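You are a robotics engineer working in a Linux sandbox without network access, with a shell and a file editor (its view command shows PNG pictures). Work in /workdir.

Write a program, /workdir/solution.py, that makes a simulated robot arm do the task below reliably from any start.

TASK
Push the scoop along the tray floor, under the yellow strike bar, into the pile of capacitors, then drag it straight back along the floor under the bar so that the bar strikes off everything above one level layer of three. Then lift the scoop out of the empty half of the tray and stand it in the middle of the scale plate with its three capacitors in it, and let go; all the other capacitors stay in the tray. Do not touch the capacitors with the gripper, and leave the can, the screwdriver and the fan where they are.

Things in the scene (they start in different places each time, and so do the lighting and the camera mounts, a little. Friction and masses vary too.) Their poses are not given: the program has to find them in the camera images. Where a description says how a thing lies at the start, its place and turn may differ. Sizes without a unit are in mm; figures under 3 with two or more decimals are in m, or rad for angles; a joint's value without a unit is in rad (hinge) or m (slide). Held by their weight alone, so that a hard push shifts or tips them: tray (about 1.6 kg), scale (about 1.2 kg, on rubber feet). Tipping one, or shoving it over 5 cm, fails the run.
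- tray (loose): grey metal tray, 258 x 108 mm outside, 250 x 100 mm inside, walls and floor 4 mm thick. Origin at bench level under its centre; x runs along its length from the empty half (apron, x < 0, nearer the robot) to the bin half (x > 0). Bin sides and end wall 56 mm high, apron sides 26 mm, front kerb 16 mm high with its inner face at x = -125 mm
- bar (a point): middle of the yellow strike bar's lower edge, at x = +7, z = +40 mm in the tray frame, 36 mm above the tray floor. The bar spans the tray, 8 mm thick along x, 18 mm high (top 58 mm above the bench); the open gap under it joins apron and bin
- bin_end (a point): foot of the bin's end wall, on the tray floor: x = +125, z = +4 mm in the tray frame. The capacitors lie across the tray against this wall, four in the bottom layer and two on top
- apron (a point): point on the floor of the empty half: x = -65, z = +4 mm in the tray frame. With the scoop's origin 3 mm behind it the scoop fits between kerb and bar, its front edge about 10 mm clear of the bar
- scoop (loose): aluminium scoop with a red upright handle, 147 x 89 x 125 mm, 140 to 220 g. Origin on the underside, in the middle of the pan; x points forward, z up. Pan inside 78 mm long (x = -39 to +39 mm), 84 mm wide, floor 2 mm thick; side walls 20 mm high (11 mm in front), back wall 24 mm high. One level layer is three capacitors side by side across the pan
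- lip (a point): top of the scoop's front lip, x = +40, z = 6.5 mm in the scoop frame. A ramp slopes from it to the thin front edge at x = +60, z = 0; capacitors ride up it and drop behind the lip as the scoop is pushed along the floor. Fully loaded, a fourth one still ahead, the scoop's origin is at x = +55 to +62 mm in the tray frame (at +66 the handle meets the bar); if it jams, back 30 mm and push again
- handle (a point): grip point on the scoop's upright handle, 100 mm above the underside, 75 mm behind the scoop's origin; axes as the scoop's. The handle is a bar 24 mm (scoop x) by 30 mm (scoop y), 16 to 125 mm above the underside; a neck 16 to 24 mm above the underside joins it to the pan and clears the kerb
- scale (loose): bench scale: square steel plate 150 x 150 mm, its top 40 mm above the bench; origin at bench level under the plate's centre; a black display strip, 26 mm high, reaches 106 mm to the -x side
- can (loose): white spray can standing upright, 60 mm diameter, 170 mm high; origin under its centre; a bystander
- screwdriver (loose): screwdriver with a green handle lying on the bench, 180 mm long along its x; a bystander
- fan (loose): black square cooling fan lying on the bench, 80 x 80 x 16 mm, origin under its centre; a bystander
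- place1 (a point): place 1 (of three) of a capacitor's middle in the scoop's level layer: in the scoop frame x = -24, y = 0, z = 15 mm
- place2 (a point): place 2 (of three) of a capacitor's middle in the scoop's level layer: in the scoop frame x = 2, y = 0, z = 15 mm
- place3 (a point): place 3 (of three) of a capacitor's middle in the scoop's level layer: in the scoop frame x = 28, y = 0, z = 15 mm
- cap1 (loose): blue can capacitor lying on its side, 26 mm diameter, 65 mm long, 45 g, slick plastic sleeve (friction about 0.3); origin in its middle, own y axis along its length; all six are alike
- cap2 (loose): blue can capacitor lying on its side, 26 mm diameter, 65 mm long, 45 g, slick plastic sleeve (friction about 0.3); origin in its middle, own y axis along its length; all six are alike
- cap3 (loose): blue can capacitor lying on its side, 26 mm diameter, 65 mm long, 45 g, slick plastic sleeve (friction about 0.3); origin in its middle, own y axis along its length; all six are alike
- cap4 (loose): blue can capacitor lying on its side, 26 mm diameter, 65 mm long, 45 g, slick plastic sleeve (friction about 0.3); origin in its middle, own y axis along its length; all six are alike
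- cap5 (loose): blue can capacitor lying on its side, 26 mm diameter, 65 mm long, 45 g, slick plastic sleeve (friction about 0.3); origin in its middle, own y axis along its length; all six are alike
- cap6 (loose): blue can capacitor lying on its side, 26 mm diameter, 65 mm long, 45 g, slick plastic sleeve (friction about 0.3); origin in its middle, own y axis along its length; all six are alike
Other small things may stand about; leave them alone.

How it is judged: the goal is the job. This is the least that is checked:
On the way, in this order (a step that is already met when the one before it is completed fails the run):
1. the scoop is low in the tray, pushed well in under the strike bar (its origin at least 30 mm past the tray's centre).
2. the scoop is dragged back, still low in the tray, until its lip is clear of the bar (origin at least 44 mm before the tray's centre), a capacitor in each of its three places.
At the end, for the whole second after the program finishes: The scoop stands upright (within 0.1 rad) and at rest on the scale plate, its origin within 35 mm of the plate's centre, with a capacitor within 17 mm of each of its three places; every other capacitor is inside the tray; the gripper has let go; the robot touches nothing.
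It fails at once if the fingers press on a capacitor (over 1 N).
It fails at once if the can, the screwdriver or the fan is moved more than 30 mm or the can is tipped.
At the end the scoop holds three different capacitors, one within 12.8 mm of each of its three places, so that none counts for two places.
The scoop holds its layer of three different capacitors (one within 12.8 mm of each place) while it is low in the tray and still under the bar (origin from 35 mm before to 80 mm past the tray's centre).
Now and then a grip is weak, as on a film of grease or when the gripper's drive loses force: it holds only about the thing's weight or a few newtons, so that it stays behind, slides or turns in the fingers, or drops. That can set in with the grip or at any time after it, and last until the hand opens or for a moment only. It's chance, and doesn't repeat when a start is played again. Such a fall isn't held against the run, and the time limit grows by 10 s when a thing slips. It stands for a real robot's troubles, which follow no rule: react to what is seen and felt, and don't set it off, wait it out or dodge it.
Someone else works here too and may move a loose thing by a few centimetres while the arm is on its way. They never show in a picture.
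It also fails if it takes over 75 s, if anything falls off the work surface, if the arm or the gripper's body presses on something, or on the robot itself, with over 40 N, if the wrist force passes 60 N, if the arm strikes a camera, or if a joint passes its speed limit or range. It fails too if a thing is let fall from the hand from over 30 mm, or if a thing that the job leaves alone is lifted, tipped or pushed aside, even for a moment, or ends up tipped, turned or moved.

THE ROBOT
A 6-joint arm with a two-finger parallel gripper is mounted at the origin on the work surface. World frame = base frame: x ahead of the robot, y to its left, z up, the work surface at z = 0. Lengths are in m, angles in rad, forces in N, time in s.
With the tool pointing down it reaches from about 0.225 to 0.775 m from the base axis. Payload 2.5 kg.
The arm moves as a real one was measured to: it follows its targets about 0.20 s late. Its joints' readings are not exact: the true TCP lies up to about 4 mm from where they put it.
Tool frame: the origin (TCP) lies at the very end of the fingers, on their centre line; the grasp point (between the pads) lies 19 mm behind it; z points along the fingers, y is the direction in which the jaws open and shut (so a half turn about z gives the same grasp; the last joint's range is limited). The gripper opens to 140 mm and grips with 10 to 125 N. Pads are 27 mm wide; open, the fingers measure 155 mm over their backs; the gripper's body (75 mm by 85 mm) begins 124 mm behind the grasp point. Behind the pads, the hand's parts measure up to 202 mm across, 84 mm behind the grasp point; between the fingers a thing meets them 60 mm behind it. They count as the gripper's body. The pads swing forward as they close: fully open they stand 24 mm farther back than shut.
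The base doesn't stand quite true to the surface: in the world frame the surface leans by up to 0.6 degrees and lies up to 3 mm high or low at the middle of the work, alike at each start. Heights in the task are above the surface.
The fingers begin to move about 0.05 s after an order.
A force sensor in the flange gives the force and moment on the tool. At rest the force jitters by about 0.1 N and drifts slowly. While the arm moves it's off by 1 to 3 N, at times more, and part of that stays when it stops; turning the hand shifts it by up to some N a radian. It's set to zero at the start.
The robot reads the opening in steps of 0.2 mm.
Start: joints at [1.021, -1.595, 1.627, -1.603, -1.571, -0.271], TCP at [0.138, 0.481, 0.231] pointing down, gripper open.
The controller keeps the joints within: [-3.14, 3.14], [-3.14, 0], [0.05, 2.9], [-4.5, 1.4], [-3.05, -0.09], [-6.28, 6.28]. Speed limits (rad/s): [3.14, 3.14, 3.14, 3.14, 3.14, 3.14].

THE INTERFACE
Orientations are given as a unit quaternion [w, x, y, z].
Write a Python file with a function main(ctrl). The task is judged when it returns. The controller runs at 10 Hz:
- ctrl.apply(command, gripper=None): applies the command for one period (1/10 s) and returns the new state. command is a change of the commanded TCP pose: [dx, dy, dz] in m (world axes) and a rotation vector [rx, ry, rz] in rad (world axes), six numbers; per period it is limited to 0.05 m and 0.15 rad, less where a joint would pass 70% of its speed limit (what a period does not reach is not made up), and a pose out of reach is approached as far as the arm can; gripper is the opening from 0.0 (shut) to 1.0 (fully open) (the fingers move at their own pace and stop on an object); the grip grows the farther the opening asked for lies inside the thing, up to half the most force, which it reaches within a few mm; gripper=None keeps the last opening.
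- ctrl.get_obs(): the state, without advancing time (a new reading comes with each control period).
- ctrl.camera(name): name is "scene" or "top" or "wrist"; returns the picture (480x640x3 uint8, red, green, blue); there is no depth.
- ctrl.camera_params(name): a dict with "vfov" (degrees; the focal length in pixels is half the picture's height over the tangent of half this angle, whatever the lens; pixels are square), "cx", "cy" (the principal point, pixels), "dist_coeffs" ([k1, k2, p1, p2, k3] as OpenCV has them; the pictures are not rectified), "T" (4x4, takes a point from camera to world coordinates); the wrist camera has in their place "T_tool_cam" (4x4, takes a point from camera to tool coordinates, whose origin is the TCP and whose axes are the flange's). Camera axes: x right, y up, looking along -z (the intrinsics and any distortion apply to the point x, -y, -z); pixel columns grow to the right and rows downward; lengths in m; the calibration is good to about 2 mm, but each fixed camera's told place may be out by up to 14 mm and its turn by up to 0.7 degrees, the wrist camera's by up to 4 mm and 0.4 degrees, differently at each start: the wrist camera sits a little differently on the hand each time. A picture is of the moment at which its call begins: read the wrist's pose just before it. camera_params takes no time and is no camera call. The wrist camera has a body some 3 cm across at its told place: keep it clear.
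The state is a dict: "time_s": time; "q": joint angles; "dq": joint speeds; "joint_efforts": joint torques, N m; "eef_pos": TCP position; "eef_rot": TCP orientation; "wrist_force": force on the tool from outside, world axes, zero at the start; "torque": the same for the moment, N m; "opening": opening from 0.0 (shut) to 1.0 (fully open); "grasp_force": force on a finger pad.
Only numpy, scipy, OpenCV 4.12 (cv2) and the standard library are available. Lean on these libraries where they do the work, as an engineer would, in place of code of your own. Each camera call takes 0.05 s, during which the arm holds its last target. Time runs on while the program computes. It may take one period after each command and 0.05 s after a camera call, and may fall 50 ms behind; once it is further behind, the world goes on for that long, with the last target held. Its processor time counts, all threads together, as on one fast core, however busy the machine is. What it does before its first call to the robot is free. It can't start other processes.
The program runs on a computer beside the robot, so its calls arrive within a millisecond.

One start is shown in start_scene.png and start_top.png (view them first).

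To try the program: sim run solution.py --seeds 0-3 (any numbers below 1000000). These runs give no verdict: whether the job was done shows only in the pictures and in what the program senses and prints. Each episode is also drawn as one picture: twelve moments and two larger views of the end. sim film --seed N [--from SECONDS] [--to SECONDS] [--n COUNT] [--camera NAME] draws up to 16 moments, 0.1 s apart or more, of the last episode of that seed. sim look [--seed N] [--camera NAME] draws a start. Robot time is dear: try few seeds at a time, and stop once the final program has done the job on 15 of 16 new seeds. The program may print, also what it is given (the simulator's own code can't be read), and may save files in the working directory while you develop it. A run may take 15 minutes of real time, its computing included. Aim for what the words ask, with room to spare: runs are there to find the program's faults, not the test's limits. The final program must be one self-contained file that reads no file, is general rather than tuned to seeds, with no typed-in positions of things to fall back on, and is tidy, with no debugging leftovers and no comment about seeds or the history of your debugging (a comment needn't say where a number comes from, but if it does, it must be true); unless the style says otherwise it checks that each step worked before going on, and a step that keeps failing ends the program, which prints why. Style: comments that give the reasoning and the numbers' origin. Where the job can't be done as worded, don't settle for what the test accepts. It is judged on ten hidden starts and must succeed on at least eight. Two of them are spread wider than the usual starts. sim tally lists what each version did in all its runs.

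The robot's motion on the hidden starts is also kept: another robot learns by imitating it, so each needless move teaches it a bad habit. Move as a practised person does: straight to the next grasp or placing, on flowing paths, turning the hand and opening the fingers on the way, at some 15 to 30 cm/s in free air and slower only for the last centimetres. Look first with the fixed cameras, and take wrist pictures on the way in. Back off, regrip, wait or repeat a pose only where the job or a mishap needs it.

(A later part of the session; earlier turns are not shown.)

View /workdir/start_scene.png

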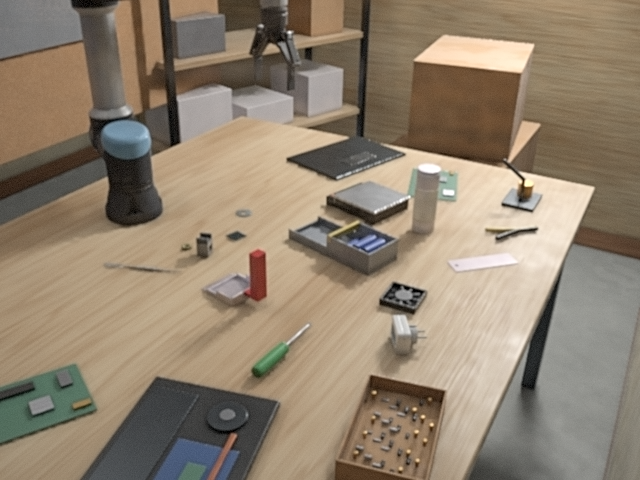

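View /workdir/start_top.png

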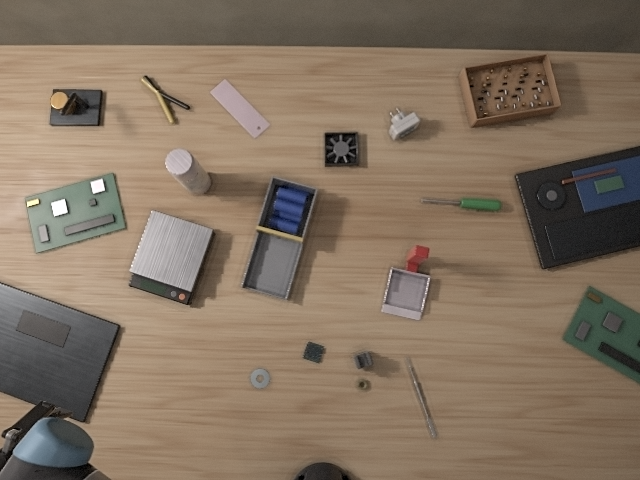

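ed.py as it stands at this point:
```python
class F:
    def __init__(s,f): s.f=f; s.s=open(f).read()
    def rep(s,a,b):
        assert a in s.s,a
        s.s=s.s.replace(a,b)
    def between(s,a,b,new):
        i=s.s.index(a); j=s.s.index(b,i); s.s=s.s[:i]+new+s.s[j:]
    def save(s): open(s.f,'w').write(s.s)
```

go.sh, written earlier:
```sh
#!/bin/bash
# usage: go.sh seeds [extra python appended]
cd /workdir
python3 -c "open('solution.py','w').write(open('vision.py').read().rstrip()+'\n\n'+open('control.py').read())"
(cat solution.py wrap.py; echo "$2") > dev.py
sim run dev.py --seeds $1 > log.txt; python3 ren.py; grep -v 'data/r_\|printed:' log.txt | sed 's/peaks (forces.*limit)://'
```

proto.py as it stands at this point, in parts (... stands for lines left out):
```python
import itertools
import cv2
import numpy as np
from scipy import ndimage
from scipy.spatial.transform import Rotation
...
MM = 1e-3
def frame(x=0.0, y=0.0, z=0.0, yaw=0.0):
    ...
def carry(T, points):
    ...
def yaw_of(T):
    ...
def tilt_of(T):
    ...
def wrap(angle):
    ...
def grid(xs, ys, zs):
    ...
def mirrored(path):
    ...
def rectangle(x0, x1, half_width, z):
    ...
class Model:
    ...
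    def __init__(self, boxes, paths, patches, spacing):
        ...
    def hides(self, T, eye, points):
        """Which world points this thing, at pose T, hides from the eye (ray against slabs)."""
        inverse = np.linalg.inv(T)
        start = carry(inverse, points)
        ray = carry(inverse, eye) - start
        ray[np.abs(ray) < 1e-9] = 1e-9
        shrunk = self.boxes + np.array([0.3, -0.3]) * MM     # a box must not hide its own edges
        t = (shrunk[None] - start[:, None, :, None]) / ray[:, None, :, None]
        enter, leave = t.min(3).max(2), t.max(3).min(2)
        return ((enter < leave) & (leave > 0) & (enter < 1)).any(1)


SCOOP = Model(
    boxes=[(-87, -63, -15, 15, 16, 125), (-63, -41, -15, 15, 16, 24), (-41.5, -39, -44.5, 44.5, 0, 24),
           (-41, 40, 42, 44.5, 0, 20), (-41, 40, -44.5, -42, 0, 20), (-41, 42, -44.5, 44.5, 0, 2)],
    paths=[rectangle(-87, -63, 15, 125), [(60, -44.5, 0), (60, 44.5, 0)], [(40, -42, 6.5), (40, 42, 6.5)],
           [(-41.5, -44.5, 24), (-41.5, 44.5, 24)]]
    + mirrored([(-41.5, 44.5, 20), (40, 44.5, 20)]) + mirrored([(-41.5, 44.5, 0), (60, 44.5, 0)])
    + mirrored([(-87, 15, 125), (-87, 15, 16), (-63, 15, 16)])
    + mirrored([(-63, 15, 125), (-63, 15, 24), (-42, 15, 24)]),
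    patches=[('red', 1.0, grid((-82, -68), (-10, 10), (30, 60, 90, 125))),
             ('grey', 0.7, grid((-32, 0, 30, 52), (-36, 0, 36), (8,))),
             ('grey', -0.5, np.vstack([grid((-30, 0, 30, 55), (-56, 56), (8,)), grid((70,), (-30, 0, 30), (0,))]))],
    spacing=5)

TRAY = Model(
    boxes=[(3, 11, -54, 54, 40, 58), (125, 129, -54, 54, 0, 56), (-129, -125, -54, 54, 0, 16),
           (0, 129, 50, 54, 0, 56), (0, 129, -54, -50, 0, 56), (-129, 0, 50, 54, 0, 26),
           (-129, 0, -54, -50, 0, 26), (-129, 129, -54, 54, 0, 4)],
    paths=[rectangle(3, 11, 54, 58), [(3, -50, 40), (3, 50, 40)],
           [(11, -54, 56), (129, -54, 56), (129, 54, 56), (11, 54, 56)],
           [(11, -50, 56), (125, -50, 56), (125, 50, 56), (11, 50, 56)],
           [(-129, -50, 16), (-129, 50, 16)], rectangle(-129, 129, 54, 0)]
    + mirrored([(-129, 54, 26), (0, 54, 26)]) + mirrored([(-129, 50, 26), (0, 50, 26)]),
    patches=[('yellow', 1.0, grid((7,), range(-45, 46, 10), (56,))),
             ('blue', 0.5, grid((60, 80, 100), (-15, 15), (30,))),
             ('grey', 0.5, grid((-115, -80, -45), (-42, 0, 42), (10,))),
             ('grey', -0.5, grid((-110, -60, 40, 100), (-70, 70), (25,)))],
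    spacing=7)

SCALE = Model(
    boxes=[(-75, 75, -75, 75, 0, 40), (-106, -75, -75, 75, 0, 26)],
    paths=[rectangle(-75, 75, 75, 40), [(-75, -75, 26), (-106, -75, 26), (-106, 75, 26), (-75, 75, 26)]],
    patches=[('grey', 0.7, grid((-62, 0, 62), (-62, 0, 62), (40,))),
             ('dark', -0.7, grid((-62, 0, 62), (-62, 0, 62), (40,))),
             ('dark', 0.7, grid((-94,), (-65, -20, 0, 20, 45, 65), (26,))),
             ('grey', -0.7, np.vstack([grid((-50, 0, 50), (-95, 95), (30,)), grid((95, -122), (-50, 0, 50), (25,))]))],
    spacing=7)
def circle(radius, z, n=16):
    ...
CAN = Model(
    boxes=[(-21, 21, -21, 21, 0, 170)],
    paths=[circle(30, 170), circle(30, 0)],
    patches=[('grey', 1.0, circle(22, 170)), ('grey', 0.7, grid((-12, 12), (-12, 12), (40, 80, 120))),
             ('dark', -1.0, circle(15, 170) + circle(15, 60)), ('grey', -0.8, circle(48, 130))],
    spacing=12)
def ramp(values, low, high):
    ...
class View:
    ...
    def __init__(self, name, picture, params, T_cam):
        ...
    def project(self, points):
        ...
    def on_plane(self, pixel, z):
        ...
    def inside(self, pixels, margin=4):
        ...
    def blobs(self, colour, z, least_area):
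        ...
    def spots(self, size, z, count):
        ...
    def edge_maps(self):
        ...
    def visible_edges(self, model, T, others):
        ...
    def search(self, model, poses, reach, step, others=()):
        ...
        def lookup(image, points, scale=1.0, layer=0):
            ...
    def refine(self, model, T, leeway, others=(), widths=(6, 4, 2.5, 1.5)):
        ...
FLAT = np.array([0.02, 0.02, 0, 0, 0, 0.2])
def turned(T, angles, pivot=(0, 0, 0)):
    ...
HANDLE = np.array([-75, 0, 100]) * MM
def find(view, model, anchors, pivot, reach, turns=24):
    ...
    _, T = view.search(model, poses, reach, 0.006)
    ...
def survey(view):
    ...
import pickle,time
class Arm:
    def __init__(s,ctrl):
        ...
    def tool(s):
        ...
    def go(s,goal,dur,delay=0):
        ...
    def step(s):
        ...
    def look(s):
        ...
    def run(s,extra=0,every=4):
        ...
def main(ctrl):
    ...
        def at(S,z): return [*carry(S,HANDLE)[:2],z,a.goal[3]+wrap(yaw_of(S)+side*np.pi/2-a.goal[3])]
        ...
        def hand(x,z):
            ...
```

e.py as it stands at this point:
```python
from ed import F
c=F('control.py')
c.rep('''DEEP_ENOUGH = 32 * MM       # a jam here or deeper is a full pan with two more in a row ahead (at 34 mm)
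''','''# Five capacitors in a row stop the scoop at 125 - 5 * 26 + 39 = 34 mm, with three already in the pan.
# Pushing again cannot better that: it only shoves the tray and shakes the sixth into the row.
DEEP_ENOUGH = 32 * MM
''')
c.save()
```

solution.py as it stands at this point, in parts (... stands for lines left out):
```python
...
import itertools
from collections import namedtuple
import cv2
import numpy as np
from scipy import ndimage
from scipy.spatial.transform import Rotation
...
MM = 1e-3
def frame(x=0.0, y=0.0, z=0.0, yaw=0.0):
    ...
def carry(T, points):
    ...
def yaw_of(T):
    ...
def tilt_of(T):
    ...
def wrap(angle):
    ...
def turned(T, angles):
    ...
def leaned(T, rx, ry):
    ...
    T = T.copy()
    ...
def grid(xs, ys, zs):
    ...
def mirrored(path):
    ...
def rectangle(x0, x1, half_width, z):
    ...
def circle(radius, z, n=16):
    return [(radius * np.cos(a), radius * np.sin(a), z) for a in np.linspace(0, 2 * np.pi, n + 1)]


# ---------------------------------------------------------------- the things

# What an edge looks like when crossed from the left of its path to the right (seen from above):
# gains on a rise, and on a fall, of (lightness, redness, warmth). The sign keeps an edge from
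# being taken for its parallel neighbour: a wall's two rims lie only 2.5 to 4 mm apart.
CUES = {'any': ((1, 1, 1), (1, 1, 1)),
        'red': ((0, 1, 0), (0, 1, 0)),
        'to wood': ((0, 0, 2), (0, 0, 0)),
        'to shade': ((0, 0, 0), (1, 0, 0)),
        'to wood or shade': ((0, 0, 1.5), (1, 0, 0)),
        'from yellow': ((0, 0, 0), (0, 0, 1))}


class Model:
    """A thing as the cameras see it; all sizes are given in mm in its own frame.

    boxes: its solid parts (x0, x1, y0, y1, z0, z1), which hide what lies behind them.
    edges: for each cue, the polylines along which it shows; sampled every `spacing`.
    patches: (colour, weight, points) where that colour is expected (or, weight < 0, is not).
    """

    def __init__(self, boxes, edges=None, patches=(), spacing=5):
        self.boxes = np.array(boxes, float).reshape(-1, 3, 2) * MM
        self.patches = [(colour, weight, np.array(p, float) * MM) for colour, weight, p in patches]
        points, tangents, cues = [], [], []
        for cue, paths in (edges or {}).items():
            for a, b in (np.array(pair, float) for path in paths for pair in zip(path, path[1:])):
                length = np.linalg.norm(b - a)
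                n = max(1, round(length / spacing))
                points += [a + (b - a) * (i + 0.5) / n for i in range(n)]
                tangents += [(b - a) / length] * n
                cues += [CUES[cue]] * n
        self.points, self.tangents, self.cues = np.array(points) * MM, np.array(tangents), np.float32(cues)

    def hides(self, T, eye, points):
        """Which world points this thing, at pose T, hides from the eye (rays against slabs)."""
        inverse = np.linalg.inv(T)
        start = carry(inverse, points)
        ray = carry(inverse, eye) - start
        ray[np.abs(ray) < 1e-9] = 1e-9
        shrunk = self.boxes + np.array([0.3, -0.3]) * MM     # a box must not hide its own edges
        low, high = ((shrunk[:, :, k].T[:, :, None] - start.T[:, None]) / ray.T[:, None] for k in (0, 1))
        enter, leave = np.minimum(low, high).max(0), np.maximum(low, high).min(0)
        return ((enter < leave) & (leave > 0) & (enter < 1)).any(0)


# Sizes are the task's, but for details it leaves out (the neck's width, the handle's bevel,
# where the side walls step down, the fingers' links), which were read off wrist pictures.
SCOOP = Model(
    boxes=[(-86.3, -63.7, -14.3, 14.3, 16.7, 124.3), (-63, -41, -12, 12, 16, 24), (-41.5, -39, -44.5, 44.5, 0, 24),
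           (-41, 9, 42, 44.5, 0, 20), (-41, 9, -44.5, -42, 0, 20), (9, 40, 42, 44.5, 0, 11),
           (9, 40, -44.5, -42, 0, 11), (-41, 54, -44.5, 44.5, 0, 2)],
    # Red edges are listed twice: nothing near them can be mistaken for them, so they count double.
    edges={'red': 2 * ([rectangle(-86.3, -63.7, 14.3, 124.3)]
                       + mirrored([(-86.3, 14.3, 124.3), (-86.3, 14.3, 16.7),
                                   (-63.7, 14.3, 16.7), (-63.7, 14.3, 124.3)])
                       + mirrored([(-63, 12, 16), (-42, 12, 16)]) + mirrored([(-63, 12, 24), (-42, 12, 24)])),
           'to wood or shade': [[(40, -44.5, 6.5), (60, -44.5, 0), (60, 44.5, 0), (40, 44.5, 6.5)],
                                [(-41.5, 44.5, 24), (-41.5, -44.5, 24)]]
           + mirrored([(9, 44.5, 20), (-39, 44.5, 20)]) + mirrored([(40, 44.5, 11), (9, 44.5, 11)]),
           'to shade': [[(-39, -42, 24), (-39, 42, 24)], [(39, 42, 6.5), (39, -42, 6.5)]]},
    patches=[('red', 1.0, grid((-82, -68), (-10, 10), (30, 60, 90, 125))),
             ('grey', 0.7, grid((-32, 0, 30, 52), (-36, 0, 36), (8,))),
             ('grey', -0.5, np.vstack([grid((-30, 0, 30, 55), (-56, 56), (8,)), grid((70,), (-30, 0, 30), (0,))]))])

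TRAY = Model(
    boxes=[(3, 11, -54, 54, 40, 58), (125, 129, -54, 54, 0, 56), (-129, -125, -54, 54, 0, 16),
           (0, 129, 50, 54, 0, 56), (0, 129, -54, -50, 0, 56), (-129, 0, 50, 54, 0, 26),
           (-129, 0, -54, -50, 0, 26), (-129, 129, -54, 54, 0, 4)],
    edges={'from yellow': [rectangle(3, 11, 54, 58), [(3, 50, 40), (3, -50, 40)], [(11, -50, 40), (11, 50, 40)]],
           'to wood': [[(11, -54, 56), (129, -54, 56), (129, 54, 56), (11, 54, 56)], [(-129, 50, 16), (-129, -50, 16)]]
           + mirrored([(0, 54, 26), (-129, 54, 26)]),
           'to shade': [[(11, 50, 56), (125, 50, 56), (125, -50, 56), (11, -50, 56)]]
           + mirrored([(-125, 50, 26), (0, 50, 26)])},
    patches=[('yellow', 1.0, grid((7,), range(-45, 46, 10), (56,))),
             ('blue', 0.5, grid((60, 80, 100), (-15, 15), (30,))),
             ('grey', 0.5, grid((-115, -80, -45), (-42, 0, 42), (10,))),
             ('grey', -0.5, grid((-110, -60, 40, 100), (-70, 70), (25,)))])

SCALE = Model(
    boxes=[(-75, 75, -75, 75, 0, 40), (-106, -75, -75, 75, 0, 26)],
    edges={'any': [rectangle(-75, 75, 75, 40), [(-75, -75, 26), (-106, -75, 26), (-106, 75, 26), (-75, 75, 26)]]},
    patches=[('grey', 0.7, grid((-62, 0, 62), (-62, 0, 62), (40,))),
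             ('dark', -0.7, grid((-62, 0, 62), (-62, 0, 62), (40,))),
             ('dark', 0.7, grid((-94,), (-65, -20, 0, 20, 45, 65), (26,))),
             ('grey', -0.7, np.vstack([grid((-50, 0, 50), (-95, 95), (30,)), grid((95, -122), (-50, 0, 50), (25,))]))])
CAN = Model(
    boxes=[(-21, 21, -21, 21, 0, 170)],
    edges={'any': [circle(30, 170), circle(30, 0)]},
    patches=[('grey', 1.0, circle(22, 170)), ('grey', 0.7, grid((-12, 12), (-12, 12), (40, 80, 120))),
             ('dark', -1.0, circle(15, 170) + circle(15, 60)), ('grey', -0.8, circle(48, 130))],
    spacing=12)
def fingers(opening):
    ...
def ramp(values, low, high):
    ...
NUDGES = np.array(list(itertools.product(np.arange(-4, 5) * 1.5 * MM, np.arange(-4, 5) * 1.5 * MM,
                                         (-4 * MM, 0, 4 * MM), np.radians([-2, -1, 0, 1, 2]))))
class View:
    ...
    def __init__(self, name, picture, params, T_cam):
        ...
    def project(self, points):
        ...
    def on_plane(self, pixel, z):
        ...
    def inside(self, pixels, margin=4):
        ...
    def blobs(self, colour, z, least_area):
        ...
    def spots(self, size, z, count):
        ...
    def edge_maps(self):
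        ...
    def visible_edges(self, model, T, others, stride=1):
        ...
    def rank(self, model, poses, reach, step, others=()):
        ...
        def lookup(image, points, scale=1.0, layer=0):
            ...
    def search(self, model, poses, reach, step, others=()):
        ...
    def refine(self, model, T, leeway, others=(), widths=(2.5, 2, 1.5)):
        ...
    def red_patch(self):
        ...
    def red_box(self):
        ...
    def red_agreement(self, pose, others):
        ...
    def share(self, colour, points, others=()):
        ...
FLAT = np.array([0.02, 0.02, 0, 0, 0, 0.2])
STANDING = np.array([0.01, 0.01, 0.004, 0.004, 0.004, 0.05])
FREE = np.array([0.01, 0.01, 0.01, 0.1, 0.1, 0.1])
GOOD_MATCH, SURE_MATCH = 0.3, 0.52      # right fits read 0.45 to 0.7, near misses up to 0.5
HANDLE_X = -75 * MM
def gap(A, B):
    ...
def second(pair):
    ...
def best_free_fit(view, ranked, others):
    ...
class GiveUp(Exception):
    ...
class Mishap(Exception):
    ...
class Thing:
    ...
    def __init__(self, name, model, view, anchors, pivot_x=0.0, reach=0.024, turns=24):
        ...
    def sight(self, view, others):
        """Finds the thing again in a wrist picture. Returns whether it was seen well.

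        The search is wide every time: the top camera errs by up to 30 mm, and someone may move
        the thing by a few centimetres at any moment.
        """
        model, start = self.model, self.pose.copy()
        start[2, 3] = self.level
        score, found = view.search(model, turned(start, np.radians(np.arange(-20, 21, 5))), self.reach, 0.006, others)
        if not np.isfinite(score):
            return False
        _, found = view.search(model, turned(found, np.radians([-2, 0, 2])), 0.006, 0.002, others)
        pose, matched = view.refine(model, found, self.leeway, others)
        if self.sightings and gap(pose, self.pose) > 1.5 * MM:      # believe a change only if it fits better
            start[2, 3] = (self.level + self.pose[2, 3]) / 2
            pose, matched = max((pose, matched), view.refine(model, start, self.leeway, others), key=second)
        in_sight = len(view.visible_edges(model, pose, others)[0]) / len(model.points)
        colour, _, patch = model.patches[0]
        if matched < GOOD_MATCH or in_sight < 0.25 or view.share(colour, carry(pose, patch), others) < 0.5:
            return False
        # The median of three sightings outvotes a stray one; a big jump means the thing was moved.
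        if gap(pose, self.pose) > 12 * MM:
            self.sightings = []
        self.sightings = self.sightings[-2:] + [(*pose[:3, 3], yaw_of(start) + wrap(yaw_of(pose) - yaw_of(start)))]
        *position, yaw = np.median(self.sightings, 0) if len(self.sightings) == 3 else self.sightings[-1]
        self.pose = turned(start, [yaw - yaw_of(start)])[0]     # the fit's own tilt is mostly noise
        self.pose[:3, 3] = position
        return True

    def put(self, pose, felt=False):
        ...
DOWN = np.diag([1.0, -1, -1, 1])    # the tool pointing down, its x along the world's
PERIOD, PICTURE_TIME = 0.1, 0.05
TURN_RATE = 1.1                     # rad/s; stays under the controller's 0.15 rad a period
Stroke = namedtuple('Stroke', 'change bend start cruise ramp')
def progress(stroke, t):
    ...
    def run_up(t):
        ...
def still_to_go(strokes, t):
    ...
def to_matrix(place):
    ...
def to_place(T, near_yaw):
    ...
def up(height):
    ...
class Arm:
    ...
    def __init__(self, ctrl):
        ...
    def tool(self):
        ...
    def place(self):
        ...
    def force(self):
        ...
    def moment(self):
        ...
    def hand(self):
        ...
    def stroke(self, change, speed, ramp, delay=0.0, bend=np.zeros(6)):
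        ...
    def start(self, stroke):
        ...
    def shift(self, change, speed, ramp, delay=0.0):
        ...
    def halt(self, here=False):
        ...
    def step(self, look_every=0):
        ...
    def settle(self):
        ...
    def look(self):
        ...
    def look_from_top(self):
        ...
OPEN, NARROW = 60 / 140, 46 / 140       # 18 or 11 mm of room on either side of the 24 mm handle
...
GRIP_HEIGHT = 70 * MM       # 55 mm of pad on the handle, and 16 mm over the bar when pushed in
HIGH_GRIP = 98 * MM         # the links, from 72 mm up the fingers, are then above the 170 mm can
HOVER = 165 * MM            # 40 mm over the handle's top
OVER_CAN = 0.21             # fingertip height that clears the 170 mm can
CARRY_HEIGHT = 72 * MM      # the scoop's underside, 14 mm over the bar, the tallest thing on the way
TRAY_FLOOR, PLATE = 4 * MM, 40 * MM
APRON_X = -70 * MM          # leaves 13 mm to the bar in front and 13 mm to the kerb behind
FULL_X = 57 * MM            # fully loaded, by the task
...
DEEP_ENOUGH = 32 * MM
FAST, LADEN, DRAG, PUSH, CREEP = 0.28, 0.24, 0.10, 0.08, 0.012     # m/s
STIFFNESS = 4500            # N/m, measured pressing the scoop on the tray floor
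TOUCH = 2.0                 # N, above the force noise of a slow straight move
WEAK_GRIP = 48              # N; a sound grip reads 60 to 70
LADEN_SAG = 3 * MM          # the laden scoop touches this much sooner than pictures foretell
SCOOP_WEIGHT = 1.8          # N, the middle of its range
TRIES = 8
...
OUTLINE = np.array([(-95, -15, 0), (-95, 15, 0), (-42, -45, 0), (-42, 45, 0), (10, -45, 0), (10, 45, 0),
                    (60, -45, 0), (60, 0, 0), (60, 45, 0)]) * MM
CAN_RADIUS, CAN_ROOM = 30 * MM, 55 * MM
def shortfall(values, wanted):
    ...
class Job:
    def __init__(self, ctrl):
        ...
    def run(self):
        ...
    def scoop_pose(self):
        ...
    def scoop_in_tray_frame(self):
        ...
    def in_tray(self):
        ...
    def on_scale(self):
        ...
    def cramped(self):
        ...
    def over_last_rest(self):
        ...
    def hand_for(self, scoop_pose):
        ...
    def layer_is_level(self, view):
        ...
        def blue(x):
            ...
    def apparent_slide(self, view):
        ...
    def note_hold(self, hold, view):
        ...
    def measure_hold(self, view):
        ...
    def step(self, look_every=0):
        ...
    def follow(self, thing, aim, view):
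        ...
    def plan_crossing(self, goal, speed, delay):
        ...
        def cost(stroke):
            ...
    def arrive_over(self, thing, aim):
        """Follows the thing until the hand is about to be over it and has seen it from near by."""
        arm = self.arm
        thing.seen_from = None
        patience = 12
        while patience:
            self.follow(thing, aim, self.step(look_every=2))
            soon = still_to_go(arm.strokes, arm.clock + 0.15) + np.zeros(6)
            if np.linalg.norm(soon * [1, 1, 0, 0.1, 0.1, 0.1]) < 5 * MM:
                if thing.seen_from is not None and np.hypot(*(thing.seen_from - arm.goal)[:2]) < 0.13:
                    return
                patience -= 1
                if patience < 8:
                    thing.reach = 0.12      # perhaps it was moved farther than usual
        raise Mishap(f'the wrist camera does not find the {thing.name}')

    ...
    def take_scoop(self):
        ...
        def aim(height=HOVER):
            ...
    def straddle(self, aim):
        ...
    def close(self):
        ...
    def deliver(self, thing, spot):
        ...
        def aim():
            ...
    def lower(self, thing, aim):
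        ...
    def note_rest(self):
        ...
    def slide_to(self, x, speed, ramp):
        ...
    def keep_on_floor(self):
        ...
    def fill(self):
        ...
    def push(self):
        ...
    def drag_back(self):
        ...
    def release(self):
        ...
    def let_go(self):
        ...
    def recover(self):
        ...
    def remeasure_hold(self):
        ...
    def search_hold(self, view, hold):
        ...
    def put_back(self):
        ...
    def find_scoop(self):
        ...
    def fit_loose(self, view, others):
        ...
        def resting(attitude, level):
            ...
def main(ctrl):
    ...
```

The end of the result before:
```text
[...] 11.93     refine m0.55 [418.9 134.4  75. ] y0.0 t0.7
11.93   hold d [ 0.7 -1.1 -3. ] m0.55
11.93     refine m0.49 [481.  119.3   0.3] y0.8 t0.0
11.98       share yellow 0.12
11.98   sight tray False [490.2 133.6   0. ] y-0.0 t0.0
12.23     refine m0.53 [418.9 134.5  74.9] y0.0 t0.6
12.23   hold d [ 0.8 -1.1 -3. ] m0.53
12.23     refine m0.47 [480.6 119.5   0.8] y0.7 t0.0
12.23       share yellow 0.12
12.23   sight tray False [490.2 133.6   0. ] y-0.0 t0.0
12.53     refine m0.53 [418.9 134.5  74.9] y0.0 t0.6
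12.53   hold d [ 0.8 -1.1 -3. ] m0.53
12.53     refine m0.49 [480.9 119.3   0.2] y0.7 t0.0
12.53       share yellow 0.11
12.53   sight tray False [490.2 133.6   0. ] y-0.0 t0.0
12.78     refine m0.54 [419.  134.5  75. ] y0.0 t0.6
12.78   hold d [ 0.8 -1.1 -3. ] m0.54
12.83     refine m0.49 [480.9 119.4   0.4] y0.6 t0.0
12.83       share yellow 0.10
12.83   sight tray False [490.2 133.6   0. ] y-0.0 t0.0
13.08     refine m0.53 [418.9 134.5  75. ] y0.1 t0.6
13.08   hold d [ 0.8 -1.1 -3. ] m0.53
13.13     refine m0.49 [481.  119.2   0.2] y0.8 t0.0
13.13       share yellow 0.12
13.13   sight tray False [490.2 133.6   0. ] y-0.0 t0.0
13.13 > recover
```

```bash
cd /workdir && cp solution.py old_solution.py && cat > e.py <<'EOF'
from ed import F
v=F('vision.py')
v.rep("(9, 40, -44.5, -42, 0, 11), (-41, 54, -44.5, 44.5, 0, 2)],","(9, 40, -44.5, -42, 0, 11), (-41, 54, -44.5, 44.5, 0, 2), (53, 60, -44.5, 44.5, -0.4, 0.4)],")
v.rep('''    patches: (colour, weight, points) where that colour is expected (or, weight < 0, is not).
    """

    def __init__(self, boxes, edges=None, patches=(), spacing=5):
''','''    patches: (colour, weight, points) where that colour is expected (or, weight < 0, is not).
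    telltales: how many of the first patches are each enough to show that a fit is of this thing.
    """

    def __init__(self, boxes, edges=None, patches=(), telltales=1, spacing=5):
''')
v.rep('''for colour, weight, p in patches]
''','''for colour, weight, p in patches]
        self.telltales = self.patches[:telltales]
''')
v.rep('''             ('grey', -0.5, grid((-110, -60, 40, 100), (-70, 70), (25,)))])
''','''             ('grey', -0.5, grid((-110, -60, 40, 100), (-70, 70), (25,)))],
    telltales=2)    # a scoop held over the apron can hide the whole bar
''')
v.save()
import re
for fn in ('vision.py','control.py'):
    if 'colour, _, patch = model.patches[0]' in open(fn).read():
        c=F(fn)
        c.rep('''        colour, _, patch = model.patches[0]
        if matched < GOOD_MATCH or in_sight < 0.25 or view.share(colour, carry(pose, patch), others) < 0.5:
''','''        coloured = max(view.share(colour, carry(pose, patch), others) for colour, _, patch in model.telltales)
        if matched < GOOD_MATCH or in_sight < 0.25 or coloured < 0.5:
''')
        c.save()
c=F('control.py')
c.rep('''                if patience < 8:
                    thing.reach = 0.12      # perhaps it was moved farther than usual
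''','''                if patience == 8:       # hidden, or moved farther than usual: look wider, from higher up
                    thing.reach = 0.12
                    arm.shift(up(max(OVER_CAN + 0.02 - arm.goal[2], 0)), 0.15, 0.35)
''')
c.rep("        patience = 12\n","        patience = 18\n")
c.rep("if patience == 8:  ","if patience == 14: ")
c.save()
EOF
python3 e.py; python3 -c "open('solution.py','w').write(open('vision.py').read().rstrip()+'\n\n'+open('control.py').read())"
cat > t6.py <<'EOF'
import sys,pickle,glob,numpy as np,cv2,importlib
from scipy.spatial.transform import Rotation
np.set_printoptions(precision=1,suppress=True,linewidth=200)
for seed in sys.argv[1:]:
  log,pics,notes,T0=pickle.load(open(f'data/run{seed}.pkl','rb'))
  for mod in ('old_solution','solution'):
    S=importlib.import_module(mod); S.View.undistort_maps.clear()
    th=object.__new__(S.Thing); first=True; out=[]
    for n,o,im,p in pics:
        st=o.get('state')
        if n!='wrist' or not st or st[0] is None or st[4] not in('deliver','lower','push','drag_back'): continue
        if st[4]=='push' or (out and out[-1]=='stop'): break
        if first: th.__dict__.update(name='tray',model=S.TRAY,pose=st[2].copy(),level=0.,leeway=S.STANDING,reach=.066,sightings=[]); first=False
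        T=S.frame(*o['eef_pos']); T[:3,:3]=Rotation.from_quat(np.roll(o['eef_rot'],-1)).as_matrix()
        v=S.View('wrist',cv2.imdecode(im,1),p,T@p['T_tool_cam'])
        ok=th.sight(v,[(S.fingers(o['opening']),T),(S.SCOOP,T@st[0])])
        ref=T0[0] if T0 else S.frame(.4808,.1194,0,.012)
        d=np.linalg.inv(ref@S.frame(-.07))@th.pose@S.frame(-.07)
        out.append('(%.1f %.1f %.1f)'%(d[0,3]*1e3,d[1,3]*1e3,np.degrees(S.yaw_of(d))) if ok else '-')
        if len(out)>16: break
    print(seed,mod[:3],' '.join(out))
EOF
python3 t6.py 105 20 19 18 17 16 15 14 13 12 11 10
```

```text
105 old - - - - - - - - - - - - - - - - -
105 sol - - - - - - - - - - (-0.2 -0.1 0.0) (0.3 -0.2 0.0) (0.2 -0.1 0.0) (0.2 -0.2 0.0) (0.2 -0.2 0.1) (0.1 -0.3 0.1) (0.2 -0.3 0.2)
20 old - (-2.8 -2.7 0.0) (-2.2 -2.9 0.0) (-2.3 -2.8 0.0) (-2.2 -2.8 0.0) (-2.1 -2.8 0.0) - (-2.0 -2.4 0.1) (-1.2 -1.3 0.0) - - (-0.9 -0.7 0.0) (-0.2 -0.4 0.0) (-0.1 0.0 -0.1) (0.0 0.2 -0.2)
20 sol - (-2.8 -2.7 0.0) (-2.2 -2.9 0.0) (-2.3 -2.8 0.0) (-2.2 -2.8 0.0) (-2.1 -2.8 0.0) - (-2.0 -2.4 0.1) (-1.2 -1.3 0.0) - - (-0.9 -0.7 0.0) (-0.3 -0.3 0.0) (-0.1 0.1 -0.2) (0.0 0.1 -0.2)
19 old - - - - - - - - - - (-4.0 -0.2 2.1) - - (-0.3 0.2 -0.4) (-0.4 0.2 0.1) - (-0.3 -0.0 -0.1)
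19 sol - - - - - - - (-4.9 -3.6 0.1) - (-3.7 -2.6 -0.1) (-3.7 -2.8 0.1) - (-3.8 0.1 1.6) (-1.1 0.8 1.6) (-0.3 0.7 0.3) (0.1 -0.2 -0.1) (0.0 0.1 -0.1)
18 old - - - - - - (3.2 -2.0 -0.5) (3.0 -1.6 -0.5) (3.1 -1.7 -0.5) (2.9 -1.3 -0.4) (2.2 -0.4 -0.4) (1.7 -0.1 -0.2) (0.7 -0.3 0.0) (0.3 -0.2 0.0) (0.3 0.0 -0.0) (0.1 -0.0 -0.0)
18 sol - - - - - - (3.2 -2.0 -0.5) (3.0 -1.6 -0.5) (3.1 -1.7 -0.5) (2.9 -1.3 -0.4) (2.6 -0.6 -0.3) (1.6 -0.2 -0.1) (0.8 -0.3 0.1) (0.4 -0.2 0.1) (0.0 0.0 -0.0) (0.0 0.1 -0.0)
17 old - - - - - - - - (-1.9 1.0 -0.3) (-1.5 0.5 -0.2) (-1.5 0.5 -0.2) (-0.1 0.3 -0.1) (-0.1 -0.0 0.0)
17 sol - - - - - - - (4.5 0.8 -0.5) (-1.9 1.0 -0.4) (-1.4 0.8 -0.4) (-1.4 0.5 -0.2) (-0.1 0.3 -0.1) (-0.0 -0.0 0.1)
16 old - - - - - - - (0.1 2.6 -1.2) (0.1 -0.0 -0.0) (0.2 0.3 -0.0) (0.3 -0.0 -0.0)
16 sol - - - - - - - (0.0 2.6 -1.2) (0.0 -0.0 -0.0) (0.1 -0.0 -0.0) (0.2 -0.1 0.0)
15 old - - - - - - - - (-12.3 -8.6 2.0) (-10.3 -7.7 1.4) (-10.3 -7.9 1.5) - (-4.3 -6.1 1.4) - (-4.0 -3.8 0.7) (-1.4 -1.4 0.7) (-1.2 -0.2 0.2)
15 sol - - - - - - - - (-12.3 -8.6 2.0) (-10.3 -7.7 1.4) (-10.3 -7.9 1.5) (-5.4 -6.5 1.5) (-4.9 -3.9 1.5) (-4.4 -3.7 1.8) (-2.4 -2.0 1.0) (-1.7 -0.1 0.8) (-0.8 -0.6 0.3)
14 old - - - - - - - (-0.7 -2.4 -0.7) (-1.7 -0.5 -0.5) (-1.9 -1.2 -0.6) (-1.7 -0.5 -0.5) (-0.0 -0.7 -0.5) (0.5 -0.5 -0.4) (0.5 -0.3 -0.3) (0.3 -0.2 -0.3) (0.3 -0.2 -0.3) (0.5 -0.2 -0.3)
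14 sol - - - - - - (-0.5 -3.0 -0.6) (-0.7 -2.6 -0.7) (-0.7 -2.6 -0.6) (-0.3 -1.0 -0.6) (-0.0 -0.9 -0.5) (0.1 -0.7 -0.5) (0.5 -0.5 -0.4) (0.5 -0.3 -0.3) (0.3 -0.3 -0.3) (0.3 -0.3 -0.3) (0.5 -0.2 -0.3)
13 old - - (-2.1 -2.4 1.2) (-1.7 -2.6 1.1) (-2.1 -2.3 1.1) (-1.7 -2.5 1.0) (-0.1 -2.9 0.6) (-0.1 -2.7 0.5) (0.5 -1.7 0.3) (0.1 -0.8 0.3) (0.3 0.2 0.3) (-0.0 0.2 0.3)
13 sol - - (-2.1 -2.4 1.2) (-1.7 -2.6 1.1) (-2.1 -2.3 1.1) (-1.7 -2.5 1.0) (-0.1 -2.9 0.6) (-0.1 -2.7 0.5) (0.5 -1.7 0.3) (0.1 -0.8 0.3) (0.4 0.2 0.3) (-0.0 0.3 0.1)
12 old - - (-4.0 1.7 0.1) (-3.7 1.8 0.0) (-3.7 1.8 0.0) (-3.7 1.8 0.0) (-3.2 1.6 0.0) (-2.2 1.7 0.1) (-1.2 1.1 0.0) - (-0.3 0.3 0.1) - (-0.2 0.1 -0.1) (-0.3 -0.2 0.1)
12 sol - - (-4.0 1.7 0.1) (-3.7 1.8 0.0) (-3.7 1.8 0.0) (-3.7 1.8 0.0) (-3.2 1.6 0.0) (-2.2 1.8 0.1) (-1.2 1.3 0.0) (-0.3 0.4 0.0) (-0.4 0.8 0.0) (-0.5 0.4 0.0) (-2.0 -0.0 0.0) (-1.7 -0.2 0.0)
11 old - - - - - - - - - - - (4.2 -0.6 -0.1) (-0.0 0.1 -0.1) (0.2 0.1 -0.1) (0.2 -0.1 0.0) (0.2 -0.0 0.0)
11 sol - - - - - - - - - - - (4.2 -0.6 -0.1) (-0.1 0.2 -0.2) (0.2 0.1 -0.1) (0.2 -0.1 0.0) (0.3 0.0 0.0)
10 old - - - - - - - (-1.7 0.2 -0.4) (0.3 0.3 -0.2) (0.1 0.3 -0.2) (0.3 0.0 -0.0)
10 sol - - - - - - - (-1.7 0.2 -0.4) (0.1 0.4 -0.3) (-0.0 0.4 -0.3) (0.1 0.0 0.0)
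```

```bash
cd /workdir && sed -e 's/^        if matched < GOOD_MATCH or in_sight < 0.25 or coloured/        self.dbg=(matched,in_sight,coloured,pose)\n&/' solution.py > s2.py && sed -e "s/for mod in ('old_solution','solution')/for mod in ('s2',)/" -e "s/        ok=th.sight/        th.dbg=(0,0,0,th.pose); ok=th.sight/" -e "s/        out.append(.*/        out.append('%s[m%.2f v%.2f c%.1f e%.0f d%.0f]'%('+' if ok else '-',*th.dbg[:3],1e3*S.gap(th.dbg[3],ref),1e3*np.hypot(*(T@st[0]-ref@S.frame(-.07))[:2,3])))/" t6.py > t7.py && python3 t7.py 105 20 19 17 16 15 11 10 9 8 7 6 5 4 3
```

```text
105 s2 -[m0.00 v0.00 c0.0 e17 d248] -[m0.00 v0.00 c0.0 e17 d247] -[m0.00 v0.00 c0.0 e17 d247] -[m0.00 v0.00 c0.0 e17 d247] -[m0.00 v0.00 c0.0 e17 d247] -[m0.00 v0.00 c0.0 e17 d233] -[m0.27 v0.04 c0.0 e96 d193] -[m0.55 v0.21 c1.0 e3 d140] -[m0.35 v0.16 c1.0 e33 d87] -[m0.66 v0.17 c1.0 e2 d42] +[m0.64 v0.26 c1.0 e0 d20] +[m0.63 v0.28 c1.0 e0 d18] +[m0.59 v0.28 c1.0 e0 d18] +[m0.60 v0.29 c1.0 e0 d18] +[m0.61 v0.28 c1.0 e0 d18] +[m0.61 v0.28 c1.0 e0 d18] +[m0.61 v0.28 c1.0 e0 d18]
20 s2 -[m0.61 v0.24 c1.0 e4 d212] +[m0.62 v0.30 c1.0 e4 d212] +[m0.61 v0.41 c1.0 e4 d212] +[m0.63 v0.48 c1.0 e4 d211] +[m0.65 v0.64 c1.0 e3 d202] +[m0.60 v0.55 c1.0 e3 d193] -[m0.68 v0.34 c0.0 e3 d181] +[m0.68 v0.34 c1.0 e2 d164] +[m0.49 v0.29 c0.6 e1 d142] -[m0.45 v0.25 c0.0 e1 d115] -[m0.67 v0.26 c0.0 e2 d85] +[m0.69 v0.37 c1.0 e0 d50] +[m0.59 v0.48 c1.0 e0 d18] +[m0.60 v0.53 c1.0 e0 d3] +[m0.58 v0.52 c1.0 e0 d1]
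19 s2 -[m0.00 v0.00 c0.0 e16 d306] -[m0.00 v0.00 c0.0 e16 d306] -[m0.00 v0.00 c0.0 e16 d306] -[m0.00 v0.00 c0.0 e16 d306] -[m0.00 v0.00 c0.0 e16 d301] -[m0.31 v0.13 c0.1 e18 d289] -[m0.45 v0.31 c0.1 e5 d273] +[m0.45 v0.38 c1.0 e6 d253] -[m0.47 v0.53 c0.5 e5 d226] +[m0.58 v0.38 c0.5 e5 d196] +[m0.43 v0.29 c0.5 e6 d168] -[m0.47 v0.20 c0.0 e3 d130] +[m0.57 v0.29 c1.0 e5 d85] +[m0.48 v0.40 c1.0 e1 d36] +[m0.50 v0.50 c1.0 e1 d10] +[m0.55 v0.49 c1.0 e1 d1] +[m0.58 v0.55 c1.0 e2 d0]
17 s2 -[m0.00 v0.00 c0.0 e24 d349] -[m0.00 v0.00 c0.0 e24 d349] -[m0.00 v0.00 c0.0 e24 d348] -[m0.00 v0.00 c0.0 e24 d333] -[m0.00 v0.00 c0.0 e24 d288] -[m0.32 v0.14 c0.0 e43 d235] -[m0.15 v0.42 c0.7 e30 d185] +[m0.49 v0.45 c1.0 e5 d140] +[m0.56 v0.55 c1.0 e2 d98] +[m0.61 v0.55 c1.0 e1 d60] +[m0.61 v0.53 c1.0 e0 d24] +[m0.56 v0.53 c1.0 e0 d3] +[m0.56 v0.51 c1.0 e0 d1]
16 s2 -[m0.00 v0.00 c0.0 e14 d288] -[m0.00 v0.00 c0.0 e14 d288] -[m0.00 v0.00 c0.0 e14 d287] -[m0.00 v0.00 c0.0 e14 d271] -[m0.12 v0.09 c0.0 e70 d223] -[m0.48 v0.17 c1.0 e1 d158] -[m0.53 v0.16 c1.0 e4 d92] +[m0.58 v0.26 c1.0 e2 d31] +[m0.56 v0.45 c1.0 e0 d6] +[m0.56 v0.44 c1.0 e0 d3] +[m0.53 v0.45 c1.0 e1 d1]
15 s2 -[m0.00 v0.00 c0.0 e11 d313] -[m0.00 v0.00 c0.0 e11 d313] -[m0.00 v0.00 c0.0 e11 d313] -[m0.00 v0.00 c0.0 e11 d312] -[m0.00 v0.00 c0.0 e11 d304] -[m0.00 v0.00 c0.0 e11 d292] -[m0.58 v0.11 c0.0 e20 d280] -[m0.55 v0.25 c1.0 e17 d266] +[m0.50 v0.52 c1.0 e14 d249] +[m0.50 v0.70 c1.0 e12 d230] +[m0.44 v0.66 c1.0 e7 d212] +[m0.55 v0.32 c0.9 e7 d180] +[m0.41 v0.36 c1.0 e5 d141] +[m0.52 v0.36 c1.0 e5 d96] +[m0.47 v0.33 c1.0 e1 d49] +[m0.48 v0.42 c1.0 e2 d14] +[m0.53 v0.51 c1.0 e1 d5]
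11 s2 -[m0.00 v0.00 c0.0 e21 d295] -[m0.00 v0.00 c0.0 e21 d294] -[m0.00 v0.00 c0.0 e21 d295] -[m0.00 v0.00 c0.0 e21 d294] -[m0.00 v0.00 c0.0 e21 d285] -[m0.00 v0.00 c0.0 e21 d262] -[m0.00 v0.00 c0.0 e21 d236] -[m0.14 v0.04 c0.0 e51 d210] -[m0.51 v0.07 c0.0 e18 d178] -[m0.17 v0.08 c0.0 e55 d136] -[m0.43 v0.10 c0.0 e29 d83] +[m0.47 v0.30 c1.0 e4 d37] +[m0.50 v0.42 c1.0 e0 d21] +[m0.51 v0.44 c1.0 e0 d6] +[m0.51 v0.42 c1.0 e1 d1] +[m0.54 v0.42 c1.0 e1 d0]
10 s2 -[m0.00 v0.00 c0.0 e3 d307] -[m0.00 v0.00 c0.0 e3 d307] -[m0.00 v0.00 c0.0 e3 d306] -[m0.00 v0.00 c0.0 e3 d288] -[m0.30 v0.09 c0.0 e40 d233] -[m0.18 v0.07 c0.0 e57 d160] -[m0.58 v0.17 c1.0 e2 d87] +[m0.56 v0.29 c1.0 e2 d28] +[m0.57 v0.40 c1.0 e1 d6] +[m0.51 v0.42 c1.0 e0 d2] +[m0.50 v0.44 c1.0 e1 d0]
9 s2 -[m0.00 v0.00 c0.0 e11 d362] -[m0.46 v0.07 c0.0 e11 d362] -[m0.55 v0.10 c1.0 e10 d361] -[m0.62 v0.13 c1.0 e2 d349] +[m0.55 v0.35 c1.0 e3 d311] +[m0.52 v0.68 c1.0 e3 d255] +[m0.54 v0.76 c1.0 e2 d185] +[m0.48 v0.72 c1.0 e2 d115] +[m0.67 v0.53 c1.0 e0 d57] +[m0.67 v0.54 c1.0 e0 d56] +[m0.63 v0.49 c1.0 e1 d39] +[m0.60 v0.52 c1.0 e1 d11] +[m0.55 v0.55 c1.0 e2 d0] +[m0.59 v0.57 c1.0 e2 d1]
8 s2 +[m0.63 v0.27 c1.0 e5 d201] +[m0.58 v0.34 c1.0 e5 d201] +[m0.61 v0.38 c1.0 e5 d202] +[m0.58 v0.43 c1.0 e4 d202] +[m0.59 v0.55 c1.0 e4 d200] +[m0.59 v0.57 c1.0 e4 d196] +[m0.56 v0.51 c1.0 e3 d188] -[m0.60 v0.30 c0.0 e3 d175] +[m0.56 v0.33 c1.0 e2 d157] +[m0.58 v0.27 c0.9 e1 d134] -[m0.57 v0.15 c0.0 e1 d106] +[m0.64 v0.29 c1.0 e1 d76] +[m0.61 v0.38 c1.0 e1 d43] +[m0.51 v0.46 c1.0 e2 d14] +[m0.59 v0.51 c1.0 e0 d2] +[m0.58 v0.54 c1.0 e2 d0]
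Traceback (most recent call last):
  File "/workdir/t7.py", line 5, in <module>
    log,pics,notes,T0=pickle.load(open(f'data/run{seed}.pkl','rb'))
                                  ~~~~^^^^^^^^^^^^^^^^^^^^^^^^^^^^
FileNotFoundError: [Errno 2] No such file or directory: 'data/run7.pkl'
```

```bash
cd /workdir && cat > e.py <<'EOF'
from ed import F
for fn in ('vision.py','control.py'):
    if 'in_sight < 0.25 or coloured' in open(fn).read():
        c=F(fn)
        c.rep('''        if matched < GOOD_MATCH or in_sight < 0.25 or coloured < 0.5:
''','''        # The less of the thing is in sight, the better that part has to fit.
        if matched < (GOOD_MATCH if in_sight > 0.25 else SURE_MATCH) or in_sight < 0.15 or coloured < 0.5:
''')
        c.save()
EOF
python3 e.py; python3 -c "open('solution.py','w').write(open('vision.py').read().rstrip()+'\n\n'+open('control.py').read())"
sed -e 's/^        if matched < (GOOD_MATCH if/        self.dbg=(matched,in_sight,coloured,pose)\n&/' solution.py > s2.py
cat > t8.py <<'EOF'
import sys,pickle,glob,numpy as np,cv2
import s2 as S
from scipy.spatial.transform import Rotation
for seed in sys.argv[1:]:
  log,pics,notes,T0=pickle.load(open(f'data/run{seed}.pkl','rb'))
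  S.View.undistort_maps.clear()
  last=pics[-1][1]['state']
  for what in ('scoop','scale'):
    th=object.__new__(S.Thing); first=True; out=[]; dragged=False
    for n,o,im,p in pics:
        st=o.get('state')
        if n!='wrist' or not st: continue
        dragged|=st[4]=='drag_back'
        if what=='scale':
            if st[0] is None or st[4] not in('deliver','lower') or not dragged: continue
            ref=last[3]; m=S.SCALE; p0=st[3]
        else:
            if st[4]=='close': break
            ref=[q[1]['state'][1] for q in pics if q[1].get('state') and q[1]['state'][4]=='close'][0]; m=S.SCOOP; p0=st[1]
        if first: th.__dict__.update(name='x',model=m,pose=p0.copy(),level=0.,leeway=S.STANDING,reach=.066,sightings=[]); first=False
        T=S.frame(*o['eef_pos']); T[:3,:3]=Rotation.from_quat(np.roll(o['eef_rot'],-1)).as_matrix()
        v=S.View('wrist',cv2.imdecode(im,1),p,T@p['T_tool_cam'])
        th.dbg=(0,0,0,th.pose)
        ok=th.sight(v,[(S.fingers(o['opening']),T)]+([(S.SCOOP,T@st[0])] if what=='scale' else []))
        if th.dbg[1]>.1: out.append('%s[m%.2f v%.2f c%.1f e%.0f]'%('+' if ok else '-',*th.dbg[:3],1e3*S.gap(th.dbg[3],ref)))
    print(seed,what,' '.join(out[:12]))
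EOF
python3 t8.py 19 18 17 16 15 14 12 11 10 8
```

```text
19 scoop -[m0.28 v0.23 c0.0 e22] +[m0.43 v0.63 c1.0 e7] +[m0.45 v0.76 c1.0 e10] +[m0.49 v0.79 c1.0 e6] +[m0.54 v0.61 c1.0 e3] +[m0.59 v0.54 c1.0 e1] +[m0.62 v0.53 c1.0 e0] +[m0.61 v0.54 c1.0 e1] +[m0.61 v0.57 c1.0 e1] +[m0.61 v0.61 c1.0 e0]
19 scale -[m0.49 v0.14 c1.0 e10] -[m0.49 v0.24 c1.0 e11] +[m0.60 v0.38 c1.0 e4] +[m0.59 v0.45 c1.0 e6] +[m0.63 v0.65 c1.0 e1]
18 scoop -[m0.52 v0.16 c0.0 e33] -[m0.45 v0.21 c0.0 e32] +[m0.40 v0.54 c0.5 e34] +[m0.52 v0.68 c1.0 e34] +[m0.58 v0.58 c1.0 e1] +[m0.57 v0.57 c1.0 e1] +[m0.58 v0.57 c1.0 e1] +[m0.56 v0.56 c1.0 e1] +[m0.61 v0.54 c1.0 e1] +[m0.67 v0.54 c1.0 e0] +[m0.65 v0.55 c1.0 e0] +[m0.65 v0.58 c1.0 e0]
18 scale +[m0.63 v0.29 c1.0 e1] +[m0.54 v0.51 c1.0 e2] +[m0.56 v0.67 c1.0 e2] +[m0.57 v0.72 c1.0 e0] +[m0.61 v0.69 c1.0 e1]
17 scoop -[m0.46 v0.18 c0.0 e3] +[m0.57 v0.66 c0.6 e2] +[m0.61 v0.75 c1.0 e3] +[m0.62 v0.65 c1.0 e0] +[m0.62 v0.56 c1.0 e0] +[m0.61 v0.55 c1.0 e0] +[m0.61 v0.57 c1.0 e0] +[m0.59 v0.59 c1.0 e0] +[m0.57 v0.61 c1.0 e0]
17 scale -[m0.40 v0.13 c0.0 e42] +[m0.70 v0.41 c1.0 e1] +[m0.67 v0.49 c1.0 e3] +[m0.69 v0.74 c1.0 e0] +[m0.69 v0.69 c1.0 e0]
16 scoop -[m0.67 v0.11 c1.0 e13] +[m0.56 v0.62 c0.9 e19] +[m0.55 v0.68 c1.0 e21] +[m0.62 v0.51 c0.9 e0] +[m0.60 v0.51 c0.9 e1] +[m0.60 v0.51 c0.9 e0] +[m0.62 v0.51 c0.9 e0] +[m0.63 v0.51 c1.0 e0] +[m0.65 v0.51 c1.0 e0] +[m0.65 v0.52 c1.0 e0] +[m0.66 v0.54 c1.0 e0] +[m0.65 v0.56 c1.0 e0]
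16 scale -[m0.41 v0.19 c0.9 e18] -[m0.51 v0.19 c1.0 e53] +[m0.36 v0.35 c0.6 e65] +[m0.40 v0.27 c1.0 e23] +[m0.48 v0.31 c1.0 e4] +[m0.58 v0.41 c1.0 e1] +[m0.52 v0.67 c1.0 e1] +[m0.59 v0.72 c1.0 e2]
15 scoop -[m0.38 v0.13 c0.0 e9] -[m0.36 v0.16 c0.0 e8] -[m0.34 v0.24 c0.0 e8] -[m0.24 v0.60 c0.0 e6] +[m0.44 v0.71 c1.0 e3] +[m0.58 v0.58 c1.0 e1] +[m0.60 v0.55 c1.0 e1] +[m0.60 v0.55 c1.0 e0] +[m0.59 v0.56 c1.0 e0] +[m0.59 v0.59 c1.0 e0] +[m0.56 v0.61 c1.0 e0]
15 scale +[m0.45 v0.43 c1.0 e1] +[m0.46 v0.43 c1.0 e1] +[m0.59 v0.65 c1.0 e2]
14 scoop +[m0.58 v0.26 c1.0 e5] +[m0.55 v0.41 c1.0 e3] +[m0.54 v0.57 c1.0 e2] +[m0.55 v0.63 c1.0 e0] +[m0.61 v0.55 c1.0 e1] +[m0.62 v0.55 c1.0 e0] +[m0.62 v0.57 c1.0 e0] +[m0.60 v0.59 c1.0 e0] +[m0.59 v0.62 c1.0 e0]
14 scale -[m0.64 v0.10 c0.0 e4] +[m0.69 v0.38 c1.0 e1] +[m0.59 v0.60 c1.0 e1] +[m0.60 v0.65 c1.0 e0] +[m0.58 v0.63 c1.0 e0] +[m0.58 v0.67 c1.0 e0]
12 scoop -[m0.52 v0.11 c0.0 e4] -[m0.61 v0.34 c0.0 e1] +[m0.64 v0.63 c1.0 e1] +[m0.58 v0.83 c1.0 e2] +[m0.55 v0.77 c1.0 e1] +[m0.55 v0.56 c1.0 e0] +[m0.61 v0.54 c1.0 e0] +[m0.64 v0.54 c1.0 e0] +[m0.63 v0.56 c1.0 e0] +[m0.64 v0.58 c1.0 e0]
12 scale -[m0.41 v0.16 c1.0 e29] -[m0.42 v0.17 c1.0 e29] +[m0.56 v0.18 c1.0 e22] +[m0.64 v0.19 c1.0 e10] +[m0.65 v0.28 c1.0 e6] +[m0.79 v0.30 c1.0 e2] +[m0.74 v0.33 c1.0 e2] +[m0.57 v0.53 c1.0 e2] +[m0.63 v0.68 c1.0 e0]
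11 scoop +[m0.53 v0.21 c1.0 e18] +[m0.44 v0.69 c1.0 e5] +[m0.46 v0.42 c1.0 e2] +[m0.58 v0.49 c1.0 e1] +[m0.66 v0.53 c1.0 e0] +[m0.67 v0.58 c1.0 e0]
11 scale -[m0.21 v0.15 c0.5 e71] -[m0.48 v0.25 c1.0 e12] +[m0.30 v0.28 c1.0 e29] +[m0.46 v0.42 c1.0 e2] +[m0.62 v0.58 c1.0 e2] +[m0.61 v0.67 c1.0 e1]
10 scoop +[m0.58 v0.31 c1.0 e8] +[m0.56 v0.70 c1.0 e2] +[m0.60 v0.64 c1.0 e3] +[m0.63 v0.53 c0.9 e1] +[m0.63 v0.53 c1.0 e0] +[m0.66 v0.56 c1.0 e0] +[m0.63 v0.60 c1.0 e0]
10 scale +[m0.59 v0.30 c1.0 e1] +[m0.55 v0.46 c0.7 e1] +[m0.54 v0.48 c0.8 e6] +[m0.63 v0.44 c0.9 e0] +[m0.68 v0.63 c1.0 e1] +[m0.67 v0.74 c1.0 e1]
8 scoop +[m0.53 v0.39 c1.0 e18] +[m0.65 v0.70 c1.0 e17] +[m0.61 v0.66 c1.0 e17] +[m0.60 v0.59 c1.0 e17] +[m0.60 v0.54 c1.0 e16] +[m0.54 v0.55 c1.0 e1] +[m0.54 v0.57 c1.0 e1] +[m0.59 v0.54 c1.0 e0] +[m0.62 v0.58 c1.0 e1] +[m0.60 v0.60 c1.0 e1]
8 scale +[m0.69 v0.19 c1.0 e4] +[m0.69 v0.26 c1.0 e5] +[m0.67 v0.30 c1.0 e6] +[m0.62 v0.28 c1.0 e6] +[m0.60 v0.61 c1.0 e6]
```

```bash
cd /workdir && cat > e.py <<'EOF'
from ed import F
for fn in ('vision.py','control.py'):
    if 'in_sight < 0.15 or coloured' in open(fn).read():
        c=F(fn)
        c.rep('''        if matched < (GOOD_MATCH if in_sight > 0.25 else SURE_MATCH) or in_sight < 0.15 or coloured < 0.5:
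''','''        if matched < np.interp(in_sight, (0.2, 0.5), (SURE_MATCH, GOOD_MATCH)) or in_sight < 0.15 or coloured < 0.5:
''')
        c.save()
EOF
python3 e.py; ./go.sh 105; awk 'length>120{print FNR": "length}' solution.py; sed -n '/def arrive_over/,/raise Mishap/p' solution.py
```

```text
seed 105: ran (17.74 s, 0.49 s of it while the program computed)
   {'wrist_N': 8.58, 'joint_speed': 0.53}; upsets: ['scoop was moved 29 mm at 1.8 s']
    touch early -0.7 F 9.1 [-69.5  -0.1   3.4] y-0.0 t0.1
    push [53.8  1.5  5.7] y0.4 t0.0
    drag True [-63.9  -0.5   4.8] y0.0 t0.0 tray moved [ 0.8 -0.8]
    touch early 3.4 F 12.3 
    done: three capacitors in the scoop, 2 mm from the middle of the plate (pushed in to 54 mm)
    end 16.3
seed 105 drawn, picture: /workdir/pics/film_63_105.png
1 run
    def arrive_over(self, thing, aim):
        """Follows the thing until the hand is about to be over it and has seen it from near by."""
        arm = self.arm
        thing.seen_from = None
        patience = 18
        while patience:
            self.follow(thing, aim, self.step(look_every=2))
            soon = still_to_go(arm.strokes, arm.clock + 0.15) + np.zeros(6)
            if np.linalg.norm(soon * [1, 1, 0, 0.1, 0.1, 0.1]) < 5 * MM:
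                if thing.seen_from is not None and np.hypot(*(thing.seen_from - arm.goal)[:2]) < 0.13:
                    return
                patience -= 1
                if patience == 14:      # hidden, or moved farther than usual: look wider, from higher up
                    thing.reach = 0.12
                    arm.shift(up(max(OVER_CAN + 0.02 - arm.goal[2], 0)), 0.15, 0.35)
        raise Mishap(f'the wrist camera does not find the {thing.name}')
```

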